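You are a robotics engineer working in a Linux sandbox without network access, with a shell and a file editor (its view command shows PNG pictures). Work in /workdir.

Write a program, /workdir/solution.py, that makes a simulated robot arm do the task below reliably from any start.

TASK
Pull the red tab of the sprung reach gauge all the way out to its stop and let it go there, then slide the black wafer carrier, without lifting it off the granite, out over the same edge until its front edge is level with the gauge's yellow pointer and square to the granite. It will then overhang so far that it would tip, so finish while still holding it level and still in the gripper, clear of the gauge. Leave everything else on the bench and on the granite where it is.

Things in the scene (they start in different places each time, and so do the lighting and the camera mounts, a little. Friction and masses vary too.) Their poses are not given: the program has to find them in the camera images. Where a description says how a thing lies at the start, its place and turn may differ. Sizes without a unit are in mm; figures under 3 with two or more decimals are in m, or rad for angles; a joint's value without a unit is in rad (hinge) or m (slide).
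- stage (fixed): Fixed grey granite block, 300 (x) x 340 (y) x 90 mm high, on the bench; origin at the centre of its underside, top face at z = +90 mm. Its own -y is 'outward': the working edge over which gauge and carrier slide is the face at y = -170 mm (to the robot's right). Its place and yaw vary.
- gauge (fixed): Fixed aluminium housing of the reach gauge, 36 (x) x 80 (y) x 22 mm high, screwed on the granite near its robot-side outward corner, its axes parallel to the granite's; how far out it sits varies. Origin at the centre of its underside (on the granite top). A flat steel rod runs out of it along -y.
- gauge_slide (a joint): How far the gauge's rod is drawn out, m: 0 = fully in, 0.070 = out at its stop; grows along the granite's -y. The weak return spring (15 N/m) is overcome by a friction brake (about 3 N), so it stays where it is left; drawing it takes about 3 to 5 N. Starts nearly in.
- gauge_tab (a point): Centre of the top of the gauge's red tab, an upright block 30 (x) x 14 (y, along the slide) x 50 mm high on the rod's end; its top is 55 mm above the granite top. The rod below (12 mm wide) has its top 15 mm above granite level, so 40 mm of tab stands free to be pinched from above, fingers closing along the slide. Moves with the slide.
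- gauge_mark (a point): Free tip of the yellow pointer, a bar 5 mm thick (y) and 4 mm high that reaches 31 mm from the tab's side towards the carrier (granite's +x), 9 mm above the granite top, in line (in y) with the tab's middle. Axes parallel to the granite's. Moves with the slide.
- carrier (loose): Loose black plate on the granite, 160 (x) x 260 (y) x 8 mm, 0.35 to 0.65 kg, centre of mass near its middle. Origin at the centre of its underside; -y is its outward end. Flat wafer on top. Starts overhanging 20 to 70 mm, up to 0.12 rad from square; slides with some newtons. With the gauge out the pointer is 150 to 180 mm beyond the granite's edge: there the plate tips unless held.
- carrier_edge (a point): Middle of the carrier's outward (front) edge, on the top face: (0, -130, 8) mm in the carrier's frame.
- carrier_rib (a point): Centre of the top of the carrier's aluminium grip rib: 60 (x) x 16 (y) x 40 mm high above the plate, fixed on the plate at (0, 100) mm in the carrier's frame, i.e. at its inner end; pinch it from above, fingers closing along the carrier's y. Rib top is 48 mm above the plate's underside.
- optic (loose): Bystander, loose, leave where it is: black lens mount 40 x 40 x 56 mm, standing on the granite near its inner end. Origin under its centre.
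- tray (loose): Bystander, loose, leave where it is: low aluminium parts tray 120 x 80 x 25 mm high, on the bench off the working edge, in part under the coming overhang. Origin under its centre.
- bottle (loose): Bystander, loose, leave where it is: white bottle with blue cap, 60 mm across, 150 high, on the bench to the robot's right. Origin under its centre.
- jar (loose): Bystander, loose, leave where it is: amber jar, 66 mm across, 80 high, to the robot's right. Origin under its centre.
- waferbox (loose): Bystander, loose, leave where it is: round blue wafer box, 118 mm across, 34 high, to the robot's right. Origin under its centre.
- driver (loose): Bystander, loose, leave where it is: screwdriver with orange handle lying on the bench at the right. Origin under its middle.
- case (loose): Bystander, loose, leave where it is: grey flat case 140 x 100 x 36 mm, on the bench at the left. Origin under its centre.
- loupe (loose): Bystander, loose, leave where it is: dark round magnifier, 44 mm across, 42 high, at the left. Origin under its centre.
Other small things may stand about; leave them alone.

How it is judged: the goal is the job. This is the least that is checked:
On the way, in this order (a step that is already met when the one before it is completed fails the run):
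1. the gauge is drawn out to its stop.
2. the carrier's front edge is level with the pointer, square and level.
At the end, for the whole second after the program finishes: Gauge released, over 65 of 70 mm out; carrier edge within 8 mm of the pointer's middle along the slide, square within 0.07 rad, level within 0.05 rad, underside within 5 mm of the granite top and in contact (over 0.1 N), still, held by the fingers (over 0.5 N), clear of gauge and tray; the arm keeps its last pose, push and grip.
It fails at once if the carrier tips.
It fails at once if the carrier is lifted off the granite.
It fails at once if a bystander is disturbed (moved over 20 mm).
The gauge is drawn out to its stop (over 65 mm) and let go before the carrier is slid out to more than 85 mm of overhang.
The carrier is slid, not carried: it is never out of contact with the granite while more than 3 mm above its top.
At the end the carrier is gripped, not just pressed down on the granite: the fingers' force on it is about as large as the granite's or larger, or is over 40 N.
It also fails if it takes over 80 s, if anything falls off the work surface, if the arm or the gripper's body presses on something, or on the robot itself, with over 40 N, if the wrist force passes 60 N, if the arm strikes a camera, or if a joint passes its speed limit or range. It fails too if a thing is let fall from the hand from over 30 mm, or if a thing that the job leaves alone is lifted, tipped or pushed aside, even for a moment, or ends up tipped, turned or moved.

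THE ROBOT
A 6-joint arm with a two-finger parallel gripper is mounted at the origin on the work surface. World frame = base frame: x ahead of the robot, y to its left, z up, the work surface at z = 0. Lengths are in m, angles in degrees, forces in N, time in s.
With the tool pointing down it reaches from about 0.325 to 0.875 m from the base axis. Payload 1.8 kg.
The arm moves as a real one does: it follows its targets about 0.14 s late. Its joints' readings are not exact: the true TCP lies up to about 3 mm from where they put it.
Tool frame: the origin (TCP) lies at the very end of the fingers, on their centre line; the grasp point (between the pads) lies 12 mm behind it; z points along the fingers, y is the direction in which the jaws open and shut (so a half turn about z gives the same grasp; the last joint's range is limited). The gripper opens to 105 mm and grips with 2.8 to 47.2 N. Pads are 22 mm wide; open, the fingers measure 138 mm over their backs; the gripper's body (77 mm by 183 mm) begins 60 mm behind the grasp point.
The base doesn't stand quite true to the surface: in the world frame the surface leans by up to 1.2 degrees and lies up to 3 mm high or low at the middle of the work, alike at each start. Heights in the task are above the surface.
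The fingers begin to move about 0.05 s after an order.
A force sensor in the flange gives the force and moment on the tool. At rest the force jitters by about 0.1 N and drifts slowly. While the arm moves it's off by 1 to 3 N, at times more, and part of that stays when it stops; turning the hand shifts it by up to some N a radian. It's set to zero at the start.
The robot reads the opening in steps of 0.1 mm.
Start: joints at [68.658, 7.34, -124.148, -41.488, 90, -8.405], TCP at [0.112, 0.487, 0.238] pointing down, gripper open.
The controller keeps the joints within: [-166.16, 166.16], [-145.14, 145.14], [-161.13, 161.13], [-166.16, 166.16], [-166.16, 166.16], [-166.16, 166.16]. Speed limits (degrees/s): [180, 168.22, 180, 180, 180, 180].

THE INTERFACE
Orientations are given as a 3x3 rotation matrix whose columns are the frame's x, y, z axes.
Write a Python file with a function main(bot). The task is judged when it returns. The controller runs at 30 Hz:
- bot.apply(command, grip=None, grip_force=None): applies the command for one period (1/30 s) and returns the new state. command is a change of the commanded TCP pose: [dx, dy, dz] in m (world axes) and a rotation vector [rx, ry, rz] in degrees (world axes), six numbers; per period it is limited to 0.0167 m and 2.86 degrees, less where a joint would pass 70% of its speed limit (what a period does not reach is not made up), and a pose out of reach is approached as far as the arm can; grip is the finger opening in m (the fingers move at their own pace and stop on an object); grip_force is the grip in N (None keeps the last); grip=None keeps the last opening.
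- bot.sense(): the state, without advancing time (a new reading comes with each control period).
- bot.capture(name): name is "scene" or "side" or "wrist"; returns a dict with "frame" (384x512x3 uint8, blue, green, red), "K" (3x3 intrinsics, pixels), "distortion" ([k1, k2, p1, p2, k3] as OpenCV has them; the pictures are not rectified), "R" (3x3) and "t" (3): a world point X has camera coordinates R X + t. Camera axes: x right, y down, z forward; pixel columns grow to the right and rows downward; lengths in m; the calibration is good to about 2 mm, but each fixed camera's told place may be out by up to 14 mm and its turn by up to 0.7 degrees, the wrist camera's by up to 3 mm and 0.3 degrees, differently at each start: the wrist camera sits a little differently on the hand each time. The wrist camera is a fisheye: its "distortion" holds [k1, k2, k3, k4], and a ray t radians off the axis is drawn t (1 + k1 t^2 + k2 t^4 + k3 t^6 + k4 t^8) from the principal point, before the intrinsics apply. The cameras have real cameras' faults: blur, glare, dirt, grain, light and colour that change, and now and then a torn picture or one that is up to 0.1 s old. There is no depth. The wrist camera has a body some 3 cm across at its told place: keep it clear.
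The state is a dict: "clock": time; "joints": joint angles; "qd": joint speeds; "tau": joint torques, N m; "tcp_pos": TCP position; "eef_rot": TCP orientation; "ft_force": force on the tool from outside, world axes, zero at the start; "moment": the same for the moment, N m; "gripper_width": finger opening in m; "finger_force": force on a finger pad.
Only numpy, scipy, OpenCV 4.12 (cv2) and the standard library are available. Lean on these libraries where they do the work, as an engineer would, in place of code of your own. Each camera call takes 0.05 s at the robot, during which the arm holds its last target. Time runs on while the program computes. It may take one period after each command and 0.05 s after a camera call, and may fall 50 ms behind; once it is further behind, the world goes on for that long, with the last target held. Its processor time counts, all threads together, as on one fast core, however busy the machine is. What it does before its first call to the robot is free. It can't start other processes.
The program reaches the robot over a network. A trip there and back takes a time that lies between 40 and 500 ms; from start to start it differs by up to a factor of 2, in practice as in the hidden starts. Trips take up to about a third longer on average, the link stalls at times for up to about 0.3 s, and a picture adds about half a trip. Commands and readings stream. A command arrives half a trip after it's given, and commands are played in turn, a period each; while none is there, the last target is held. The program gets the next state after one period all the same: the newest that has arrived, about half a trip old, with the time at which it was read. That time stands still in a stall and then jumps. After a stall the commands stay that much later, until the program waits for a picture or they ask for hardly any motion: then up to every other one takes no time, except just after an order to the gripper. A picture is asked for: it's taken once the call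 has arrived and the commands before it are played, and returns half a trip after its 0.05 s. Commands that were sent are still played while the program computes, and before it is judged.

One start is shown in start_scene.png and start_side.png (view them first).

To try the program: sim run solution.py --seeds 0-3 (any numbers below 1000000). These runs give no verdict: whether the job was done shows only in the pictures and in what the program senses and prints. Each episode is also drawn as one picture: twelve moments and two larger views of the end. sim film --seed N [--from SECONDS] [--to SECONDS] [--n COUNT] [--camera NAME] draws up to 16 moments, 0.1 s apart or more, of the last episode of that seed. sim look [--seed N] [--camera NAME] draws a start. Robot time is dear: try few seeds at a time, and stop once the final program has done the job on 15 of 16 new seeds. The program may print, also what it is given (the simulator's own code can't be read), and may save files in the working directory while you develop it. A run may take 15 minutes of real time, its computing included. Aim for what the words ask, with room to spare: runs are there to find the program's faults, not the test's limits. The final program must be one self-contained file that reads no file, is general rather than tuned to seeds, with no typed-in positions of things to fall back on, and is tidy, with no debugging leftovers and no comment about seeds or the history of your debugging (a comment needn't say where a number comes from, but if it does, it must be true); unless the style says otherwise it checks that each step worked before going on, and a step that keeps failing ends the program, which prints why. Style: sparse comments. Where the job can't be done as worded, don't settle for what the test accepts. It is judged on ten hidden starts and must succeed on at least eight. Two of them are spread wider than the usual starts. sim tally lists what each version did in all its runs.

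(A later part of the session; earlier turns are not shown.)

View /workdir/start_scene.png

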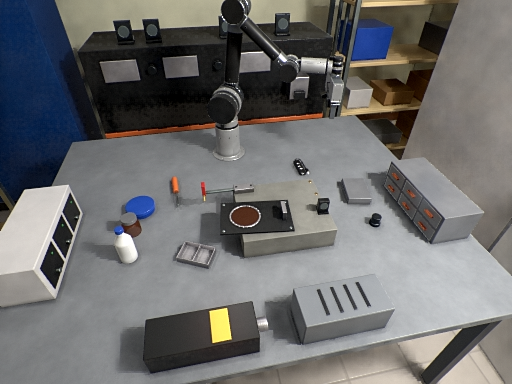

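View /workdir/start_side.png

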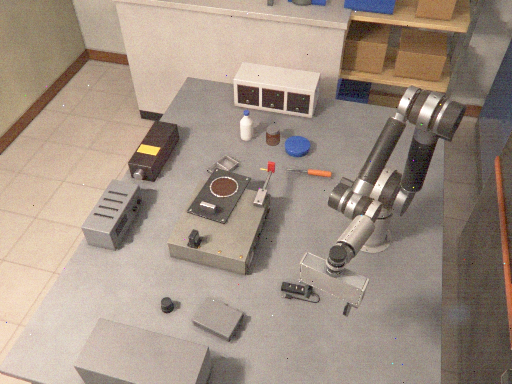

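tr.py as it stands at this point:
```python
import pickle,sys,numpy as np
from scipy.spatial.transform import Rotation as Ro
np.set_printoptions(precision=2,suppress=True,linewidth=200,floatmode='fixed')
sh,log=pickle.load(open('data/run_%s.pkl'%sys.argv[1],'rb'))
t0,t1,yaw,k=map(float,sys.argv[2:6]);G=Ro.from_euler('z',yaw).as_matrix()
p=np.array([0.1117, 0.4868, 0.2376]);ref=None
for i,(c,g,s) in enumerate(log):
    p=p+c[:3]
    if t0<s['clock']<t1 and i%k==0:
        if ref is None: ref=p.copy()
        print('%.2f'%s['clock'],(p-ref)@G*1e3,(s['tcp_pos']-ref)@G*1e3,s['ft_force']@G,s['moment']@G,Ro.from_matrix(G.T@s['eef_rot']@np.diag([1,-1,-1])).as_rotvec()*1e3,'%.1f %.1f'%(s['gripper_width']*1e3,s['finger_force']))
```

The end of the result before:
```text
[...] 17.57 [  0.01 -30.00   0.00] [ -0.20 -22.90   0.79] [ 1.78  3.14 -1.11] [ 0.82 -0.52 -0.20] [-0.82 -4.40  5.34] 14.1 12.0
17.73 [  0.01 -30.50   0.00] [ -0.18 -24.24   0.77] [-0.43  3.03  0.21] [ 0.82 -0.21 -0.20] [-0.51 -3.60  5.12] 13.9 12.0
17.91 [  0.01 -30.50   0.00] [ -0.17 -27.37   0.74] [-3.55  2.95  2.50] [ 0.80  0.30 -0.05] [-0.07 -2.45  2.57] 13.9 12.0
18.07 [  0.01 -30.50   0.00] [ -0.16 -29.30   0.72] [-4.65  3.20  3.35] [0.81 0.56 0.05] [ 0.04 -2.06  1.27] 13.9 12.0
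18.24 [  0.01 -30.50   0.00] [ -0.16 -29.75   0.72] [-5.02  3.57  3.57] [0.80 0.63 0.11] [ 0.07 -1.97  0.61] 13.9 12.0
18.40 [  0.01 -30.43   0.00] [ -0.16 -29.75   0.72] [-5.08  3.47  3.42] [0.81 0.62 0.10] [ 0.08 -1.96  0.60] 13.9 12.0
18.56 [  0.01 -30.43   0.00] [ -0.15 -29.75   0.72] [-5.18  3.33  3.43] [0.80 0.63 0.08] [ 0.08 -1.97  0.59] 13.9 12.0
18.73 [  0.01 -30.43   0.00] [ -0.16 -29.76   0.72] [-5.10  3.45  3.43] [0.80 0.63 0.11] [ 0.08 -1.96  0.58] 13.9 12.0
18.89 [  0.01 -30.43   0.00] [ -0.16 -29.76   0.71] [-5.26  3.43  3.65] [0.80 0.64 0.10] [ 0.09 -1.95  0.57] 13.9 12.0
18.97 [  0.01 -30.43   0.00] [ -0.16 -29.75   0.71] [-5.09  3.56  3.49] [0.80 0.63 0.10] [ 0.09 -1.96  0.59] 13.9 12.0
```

```bash
cd /workdir; python3 tr.py 2175518 7.5 11.7 -.054 3; echo;  python3 tr.py 2175567 8.5 11.7 .34 3; python3 - <<'E'
import pickle,numpy as np
np.set_printoptions(precision=3,suppress=True,linewidth=200,floatmode='fixed')
sh,log=pickle.load(open('data/run_2175518.pkl','rb'))
for i,(c,g,s) in enumerate(log):
    if (9<s['clock']<12 or 17<s['clock']<18.5) and i%4==0: print('%.2f'%s['clock'],s['joints'],s['tau'])
E
```

```text
7.67 [0.00 0.00 0.00] [0.47 0.45 3.06] [-2.06 -1.18 -0.23] [ 0.00 -0.03 -0.03] [-1.41 -5.14  0.51] 50.0 0.0
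7.78 [ 0.00  0.00 -3.08] [0.53 0.44 3.10] [-2.32 -1.09 -0.30] [-0.01 -0.02 -0.03] [-1.46 -5.25  0.47] 50.0 0.0
7.91 [ 0.00  0.00 -8.43] [0.47 0.47 2.58] [-2.31 -1.30 -0.07] [ 0.01 -0.03 -0.03] [-1.08 -4.36  0.44] 50.0 0.0
8.00 [  0.00   0.00 -15.47] [0.70 0.37 1.39] [-1.77 -1.17  0.57] [ 0.01 -0.03 -0.03] [-0.84 -3.84  0.43] 50.0 0.0
8.09 [  0.00   0.00 -23.40] [ 2.08 -0.24 -0.22] [-2.21 -0.65  1.25] [-0.01 -0.02 -0.03] [-2.21 -6.95  0.41] 50.0 0.0
8.21 [  0.00   0.00 -31.32] [ 4.14 -1.13 -4.53] [-1.89 -1.10  0.53] [-0.02 -0.06 -0.03] [ -4.06 -11.23   0.40] 50.0 0.0
8.31 [  0.00   0.00 -38.36] [  2.84  -0.56 -12.95] [-1.81 -0.38 -0.30] [-0.00 -0.02 -0.03] [-2.56 -7.78  0.40] 50.0 0.0
8.41 [  0.00   0.00 -43.72] [  1.54  -0.00 -22.26] [-1.07 -1.02  0.26] [-0.00 -0.02 -0.02] [-1.05 -4.32  0.38] 50.0 0.0
8.51 [  0.00   0.00 -46.80] [  0.84   0.31 -30.85] [-1.73 -1.27 -0.07] [-0.02 -0.03 -0.03] [-0.22 -2.40  0.38] 50.0 0.0
8.60 [  0.00   0.00 -47.40] [  0.44   0.48 -37.57] [-1.06 -1.10 -0.47] [ 0.00 -0.01 -0.02] [ 0.23 -1.36  0.38] 50.0 0.0
8.71 [  0.00   0.00 -47.40] [  0.16   0.61 -43.44] [-1.43 -1.13 -0.69] [-0.00 -0.03 -0.03] [ 0.51 -0.72  0.39] 50.0 0.0
8.80 [  0.00   0.00 -47.40] [  0.04   0.66 -46.18] [-1.37 -1.31  0.25] [-0.01 -0.02 -0.00] [ 0.59 -0.55  0.38] 50.0 0.0
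8.90 [  0.00   0.00 -47.40] [  0.16   0.61 -46.71] [-1.34 -0.87  0.23] [-0.01 -0.03 -0.00] [ 0.20 -1.44  0.38] 50.0 0.0
9.00 [  0.00   0.00 -47.40] [  0.32   0.53 -46.53] [-1.37 -0.94  0.17] [ 0.00 -0.02 -0.02] [-0.16 -2.29  0.38] 50.0 0.0
9.11 [  0.00   0.00 -47.40] [  0.28   0.55 -46.56] [-1.54 -0.88  0.21] [-0.00 -0.00 -0.02] [-0.15 -2.24  0.38] 50.0 0.0
9.20 [  0.00   0.00 -47.40] [  0.25   0.57 -46.58] [-1.50 -0.92  0.19] [-0.01 -0.02 -0.01] [-0.12 -2.17  0.38] 50.0 0.0
9.30 [  0.00   0.00 -47.40] [  0.24   0.57 -46.59] [-1.44 -1.08  0.10] [-0.02 -0.03 -0.01] [-0.11 -2.16  0.38] 50.0 0.0
9.38 [  0.00   0.00 -47.40] [  0.22   0.58 -46.60] [-1.46 -1.06  0.13] [-0.02 -0.02 -0.01] [-0.10 -2.12  0.38] 50.0 0.0
9.51 [  0.00   0.00 -47.40] [  0.22   0.58 -46.60] [-1.35 -1.04  0.34] [-0.01 -0.03 -0.03] [-0.09 -2.11  0.39] 43.6 0.0
9.61 [  0.00   0.00 -47.40] [  0.22   0.58 -46.61] [-1.46 -0.85  0.31] [-0.01 -0.02 -0.02] [-0.09 -2.11  0.38] 26.3 0.0
9.62 [  0.00   0.00 -47.40] [  0.22   0.59 -46.61] [-1.47 -1.00  0.15] [ 0.00 -0.02 -0.03] [-0.08 -2.11  0.39] 24.7 0.0
9.80 [  0.00   0.00 -47.40] [  0.21   0.66 -46.63] [-1.15  0.69  1.03] [ 0.40 -0.07 -0.04] [ 0.16 -2.14  0.40] 13.9 12.0
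9.91 [  0.00   0.00 -47.40] [  0.21   0.66 -46.63] [-1.34  0.62  1.04] [ 0.42 -0.08 -0.04] [ 0.16 -2.15  0.40] 13.9 12.0
9.99 [  0.00   0.00 -47.40] [  0.21   0.66 -46.63] [-1.29  0.82  0.99] [ 0.42 -0.07 -0.04] [ 0.16 -2.15  0.40] 13.9 12.0
10.10 [  0.00   0.00 -47.40] [  0.22   0.66 -46.62] [-1.45  0.84  0.83] [ 0.41 -0.07 -0.04] [ 0.15 -2.17  0.40] 13.9 12.0
10.21 [  0.00   0.00 -47.40] [  0.21   0.66 -46.62] [-1.40  0.70  0.92] [ 0.42 -0.07 -0.04] [ 0.16 -2.16  0.40] 13.9 12.0
10.29 [  0.00   0.00 -47.40] [  0.21   0.66 -46.63] [-1.35  0.73  0.77] [ 0.42 -0.07 -0.04] [ 0.15 -2.15  0.41] 13.9 12.0
10.39 [  0.00  -0.40 -47.40] [  0.21   0.66 -46.63] [-1.27  0.88  1.04] [ 0.41 -0.07 -0.04] [ 0.16 -2.16  0.40] 13.9 12.0
10.51 [  0.00  -1.60 -47.40] [  0.21   0.66 -46.63] [-1.22  0.74  1.06] [ 0.41 -0.07 -0.03] [ 0.16 -2.15  0.39] 13.9 12.0
10.60 [  0.00  -3.55 -47.40] [  0.21   0.66 -46.63] [-1.45  0.73  1.04] [ 0.41 -0.07 -0.03] [ 0.16 -2.16  0.39] 13.9 12.0
10.70 [  0.00  -6.21 -47.40] [  0.21   0.66 -46.62] [-1.11  0.82  0.91] [ 0.41 -0.07 -0.04] [ 0.16 -2.15  0.39] 13.9 12.0
10.80 [  0.00  -9.49 -47.40] [  0.21   0.66 -46.62] [-1.34  0.73  1.15] [ 0.41 -0.08 -0.02] [ 0.15 -2.17  0.40] 13.9 12.0
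10.90 [  0.00 -13.30 -47.40] [  0.22   0.66 -46.62] [-0.62  0.91  0.75] [ 0.40 -0.20 -0.29] [ 0.18 -2.19  4.20] 13.9 12.0
10.99 [  0.01 -17.52 -47.40] [ -0.01  -0.77 -46.54] [ 9.81  2.08 -4.28] [ 0.60 -2.03 -0.31] [ 0.56 -2.71  5.96] 14.1 12.1
11.10 [  0.01 -18.02 -47.40] [ -0.06  -4.15 -46.50] [ 9.55  2.71 -5.70] [ 0.65 -2.14 -0.27] [ 0.26 -3.45  6.10] 14.1 12.0
11.21 [  0.01 -18.52 -47.40] [ -0.03  -8.34 -46.52] [ 7.43  2.33 -4.43] [ 0.70 -1.56 -0.25] [-0.28 -4.30  5.96] 14.1 12.0
11.30 [  0.01 -19.02 -47.40] [ -0.04 -11.50 -46.51] [ 6.52  2.56 -4.74] [ 0.70 -1.43 -0.21] [-0.65 -4.99  5.30] 14.1 12.0
11.40 [  0.01 -19.52 -47.40] [ -0.04 -12.99 -46.51] [ 6.39  2.34 -5.05] [ 0.74 -1.35 -0.22] [-0.82 -5.32  5.12] 14.1 12.0
11.51 [  0.01 -20.02 -47.40] [ -0.04 -13.63 -46.50] [ 6.31  2.46 -5.84] [ 0.74 -1.35 -0.21] [-0.88 -5.46  5.33] 14.1 12.0
11.60 [  0.01 -20.52 -47.40] [ -0.05 -14.05 -46.52] [ 6.22  2.58 -5.08] [ 0.73 -1.37 -0.23] [-0.70 -5.07  5.43] 14.1 12.0

8.54 [0.00 0.00 0.00] [0.48 0.50 0.87] [-3.67  0.81  0.43] [-0.01 -0.00 -0.01] [ 0.15 -2.49 -1.28] 38.2 0.0
8.64 [0.00 0.00 0.00] [0.47 0.51 0.87] [-3.72  0.71  0.53] [-0.00 -0.00  0.00] [ 0.16 -2.48 -1.29] 20.0 0.0
8.74 [0.00 0.00 0.00] [0.45 0.40 0.89] [-1.95 -0.79 -0.96] [-0.36 -0.30 -0.14] [-0.26 -2.32 -2.10] 14.1 12.0
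8.84 [0.00 0.00 0.00] [0.45 0.40 0.89] [-1.92 -0.69 -0.90] [-0.37 -0.31 -0.12] [-0.25 -2.31 -2.10] 14.1 12.0
8.91 [0.00 0.00 0.00] [0.45 0.40 0.89] [-1.97 -0.73 -1.10] [-0.36 -0.30 -0.13] [-0.25 -2.31 -2.10] 14.1 12.0
9.04 [0.00 0.00 0.00] [0.45 0.40 0.89] [-2.02 -0.67 -1.00] [-0.37 -0.30 -0.14] [-0.26 -2.31 -2.09] 14.1 12.0
9.14 [0.00 0.00 0.00] [0.45 0.40 0.89] [-1.79 -0.61 -0.94] [-0.36 -0.31 -0.14] [-0.25 -2.31 -2.11] 14.1 12.0
9.23 [0.00 0.00 0.00] [0.45 0.40 0.89] [-1.93 -0.56 -0.92] [-0.36 -0.30 -0.14] [-0.26 -2.31 -2.10] 14.1 12.0
9.34 [0.00 0.00 0.00] [0.45 0.40 0.89] [-2.08 -0.71 -1.00] [-0.36 -0.31 -0.14] [-0.26 -2.31 -2.10] 14.1 12.0
9.43 [-0.00 -0.18  0.00] [0.45 0.40 0.89] [-1.80 -0.66 -1.00] [-0.36 -0.30 -0.13] [-0.26 -2.31 -2.11] 14.1 12.0
9.53 [-0.00 -1.11  0.00] [0.45 0.40 0.89] [-2.05 -0.79 -1.01] [-0.35 -0.31 -0.15] [-0.25 -2.31 -2.10] 14.1 12.0
9.64 [-0.00 -2.82  0.00] [0.45 0.40 0.89] [-1.86 -0.77 -0.98] [-0.36 -0.31 -0.13] [-0.26 -2.31 -2.10] 14.1 12.0
9.73 [-0.01 -5.25  0.00] [0.45 0.40 0.89] [-1.96 -0.66 -0.89] [-0.35 -0.32 -0.15] [-0.25 -2.32 -2.09] 14.1 12.0
9.84 [-0.01 -8.33  0.00] [0.45 0.40 0.89] [-1.95 -0.63 -0.87] [-0.35 -0.32 -0.14] [-0.26 -2.31 -2.10] 14.1 12.0
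9.94 [ -0.02 -11.98   0.00] [0.45 0.40 0.89] [-1.94 -0.54 -1.18] [-0.35 -0.31 -0.25] [-0.25 -2.32  2.11] 14.1 12.0
10.04 [ -0.02 -16.08   0.00] [ 0.43 -0.89  0.82] [-0.79  3.87  2.43] [ 0.56 -0.36 -0.31] [-0.05 -2.83  4.79] 14.1 12.1
10.14 [ -0.03 -20.51   0.00] [ 0.43 -5.24  0.81] [-4.10  3.87  4.34] [ 0.62  0.25 -0.29] [-0.64 -3.31  3.59] 14.1 12.1
10.22 [ -0.03 -25.15   0.00] [ 0.38 -9.65  0.81] [-6.05  4.41  5.17] [ 0.62  0.53 -0.24] [-0.56 -2.99  1.77] 14.1 12.0
10.34 [ -0.04 -29.85   0.00] [  0.27 -15.70   0.84] [-5.93  4.07  4.99] [ 0.62  0.54 -0.19] [-0.37 -2.69 -0.05] 14.1 12.0
10.44 [ -0.05 -34.49   0.00] [  0.20 -20.70   0.85] [-7.17  4.81  6.32] [ 0.62  0.68 -0.16] [-0.34 -2.52 -0.88] 14.1 12.0
10.54 [ -0.05 -38.92   0.00] [  0.13 -25.50   0.87] [-8.06  4.78  5.38] [ 0.64  0.78 -0.15] [-0.43 -2.54 -1.19] 14.1 12.0
10.63 [ -0.06 -43.02   0.00] [  0.07 -29.82   0.88] [-8.25  4.80  6.09] [ 0.66  0.90 -0.13] [-0.48 -2.52 -1.32] 14.1 12.0
10.74 [ -0.06 -44.63   0.00] [  0.00 -34.84   0.89] [-9.00  5.08  7.33] [ 0.68  1.05 -0.14] [-0.54 -2.49 -1.46] 14.1 12.0
10.83 [ -0.06 -45.13   0.00] [ -0.05 -38.88   0.91] [-10.01   6.05   8.17] [ 0.69  1.17 -0.13] [-0.61 -2.47 -1.56] 14.1 12.0
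10.91 [ -0.06 -45.63   0.00] [ -0.10 -41.86   0.91] [-10.04   5.17   8.76] [ 0.70  1.25 -0.10] [-0.68 -2.47 -1.88] 14.1 12.0
11.04 [ -0.06 -46.13   0.00] [ -0.14 -44.36   0.92] [-10.54   5.05   8.91] [ 0.70  1.28 -0.10] [-0.79 -2.60 -2.22] 14.1 12.0
11.13 [ -0.06 -46.63   0.00] [ -0.15 -44.93   0.93] [-10.06   5.33   8.31] [ 0.70  1.22 -0.10] [-0.73 -2.53 -2.04] 14.1 12.0
11.24 [ -0.06 -47.13   0.00] [ -0.16 -45.45   0.93] [-10.33   5.34   8.20] [ 0.69  1.26 -0.12] [-0.70 -2.48 -1.90] 14.1 12.0
11.32 [ -0.06 -47.63   0.00] [ -0.17 -45.86   0.93] [-10.31   5.13   8.41] [ 0.69  1.28 -0.12] [-0.69 -2.46 -1.89] 14.1 12.0
11.43 [ -0.06 -48.13   0.00] [ -0.17 -46.40   0.93] [-10.78   5.10   8.43] [ 0.70  1.28 -0.11] [-0.69 -2.44 -1.88] 14.1 12.0
11.54 [ -0.06 -48.63   0.00] [ -0.18 -46.95   0.93] [-10.77   5.09   8.75] [ 0.70  1.31 -0.12] [-0.71 -2.45 -1.88] 14.1 12.0
11.62 [ -0.07 -49.13   0.00] [ -0.19 -47.32   0.93] [-10.93   5.21   8.53] [ 0.72  1.33 -0.11] [-0.70 -2.43 -1.89] 14.1 12.0
9.11 [ -26.637   27.007 -127.455  -64.583   90.043  -23.565] [ 10.943 -12.109   0.416  -6.079   0.228   0.669]
9.24 [ -26.637   27.007 -127.460  -64.583   90.044  -23.565] [ 10.885 -12.565   0.414  -6.028   0.191   0.655]
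9.34 [ -26.637   27.007 -127.461  -64.583   90.044  -23.565] [ 10.852 -12.896   0.400  -6.023   0.161   0.665]
9.51 [ -26.637   27.007 -127.462  -64.583   90.043  -23.565] [ 10.785 -13.385   0.413  -5.985   0.109   0.705]
9.62 [ -26.637   27.007 -127.463  -64.583   90.044  -23.565] [ 10.746 -13.710   0.418  -5.919   0.088   0.682]
9.78 [ -26.635   27.007 -127.466  -64.583   90.057  -23.564] [ 10.689 -14.173   0.502  -5.920  -0.005   0.717]
9.91 [ -26.635   27.007 -127.467  -64.583   90.057  -23.564] [ 10.622 -14.561   0.510  -5.871  -0.124   0.679]
10.01 [ -26.635   27.007 -127.467  -64.583   90.057  -23.564] [ 10.554 -14.858   0.491  -5.849  -0.166   0.682]
10.18 [ -26.635   27.007 -127.467  -64.583   90.058  -23.564] [ 10.457 -15.348   0.509  -5.822  -0.285   0.682]
10.29 [ -26.635   27.007 -127.467  -64.583   90.057  -23.564] [ 10.404 -15.678   0.511  -5.790  -0.337   0.677]
10.43 [ -26.635   27.007 -127.467  -64.583   90.058  -23.564] [ 10.299 -16.093   0.484  -5.753  -0.457   0.703]
10.56 [ -26.635   27.007 -127.467  -64.583   90.058  -23.564] [  9.915 -16.354   0.606  -5.716  -0.568   0.656]
10.70 [ -26.635   27.007 -127.467  -64.583   90.058  -23.564] [  4.805 -15.089   2.080  -5.465  -0.617   0.192]
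10.84 [ -26.635   27.007 -127.466  -64.583   90.058  -23.645] [ -8.493 -11.202   6.503  -4.629  -0.671  -0.843]
10.97 [ -26.756   27.009 -127.456  -64.588   90.086  -24.001] [-16.079  -4.842  13.686  -3.315  -0.815  -1.036]
11.10 [ -27.146   27.088 -127.327  -64.589   90.095  -24.401] [-15.884  -7.972  14.338  -2.272  -0.826  -0.963]
11.22 [ -27.627   27.220 -127.123  -64.584   90.088  -24.871] [-14.482  -8.422  15.418  -1.026  -0.794  -0.929]
11.38 [ -27.998   27.321 -126.970  -64.583   90.087  -25.196] [-13.579  -9.329  15.653  -0.361  -0.799  -0.888]
11.51 [ -28.085   27.342 -126.934  -64.581   90.087  -25.296] [-14.392  -8.999  16.089  -0.129  -0.821  -0.887]
11.64 [ -28.147   27.350 -126.881  -64.510   90.088  -25.366] [-14.431  -8.472  15.733  -0.627  -0.790  -0.906]
11.77 [ -28.208   27.365 -126.848  -64.490   90.087  -25.428] [-14.464  -8.653  15.754  -0.602  -0.804  -0.882]
11.91 [ -28.277   27.381 -126.810  -64.468   90.087  -25.498] [-14.436  -8.566  15.795  -0.612  -0.808  -0.904]
17.11 [ -30.761   28.031 -125.312  -63.591   90.078  -27.972] [-14.124  -7.705  16.902  -0.710  -0.780  -0.881]
17.19 [ -30.785   28.037 -125.295  -63.579   90.078  -27.999] [-14.200  -7.637  16.925  -0.725  -0.771  -0.884]
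17.36 [ -30.859   28.059 -125.246  -63.550   90.077  -28.072] [-14.047  -7.730  16.925  -0.730  -0.753  -0.891]
17.48 [ -30.919   28.076 -125.207  -63.527   90.077  -28.131] [-14.042  -7.706  16.966  -0.728  -0.757  -0.861]
17.64 [ -30.995   28.098 -125.153  -63.491   90.078  -28.212] [-14.508  -7.400  17.338  -0.662  -0.774  -0.878]
17.77 [ -31.148   28.134 -124.984  -63.287   90.068  -28.317] [-14.098  -6.717  17.755  -0.820  -0.874  -0.844]
17.91 [ -31.373   28.194 -124.793  -63.112   90.063  -28.426] [-13.087  -6.952  18.135  -0.899  -0.990  -0.716]
18.04 [ -31.529   28.240 -124.668  -63.013   90.060  -28.523] [-12.620  -6.911  18.403  -0.993  -1.027  -0.636]
18.17 [ -31.587   28.257 -124.617  -62.971   90.057  -28.533] [-12.696  -6.800  18.622  -1.049  -1.080  -0.626]
18.31 [ -31.594   28.259 -124.613  -62.969   90.058  -28.534] [-12.911  -6.648  18.673  -1.040  -1.059  -0.662]
18.43 [ -31.595   28.259 -124.613  -62.969   90.058  -28.534] [-12.923  -6.652  18.677  -1.041  -1.079  -0.650]
```

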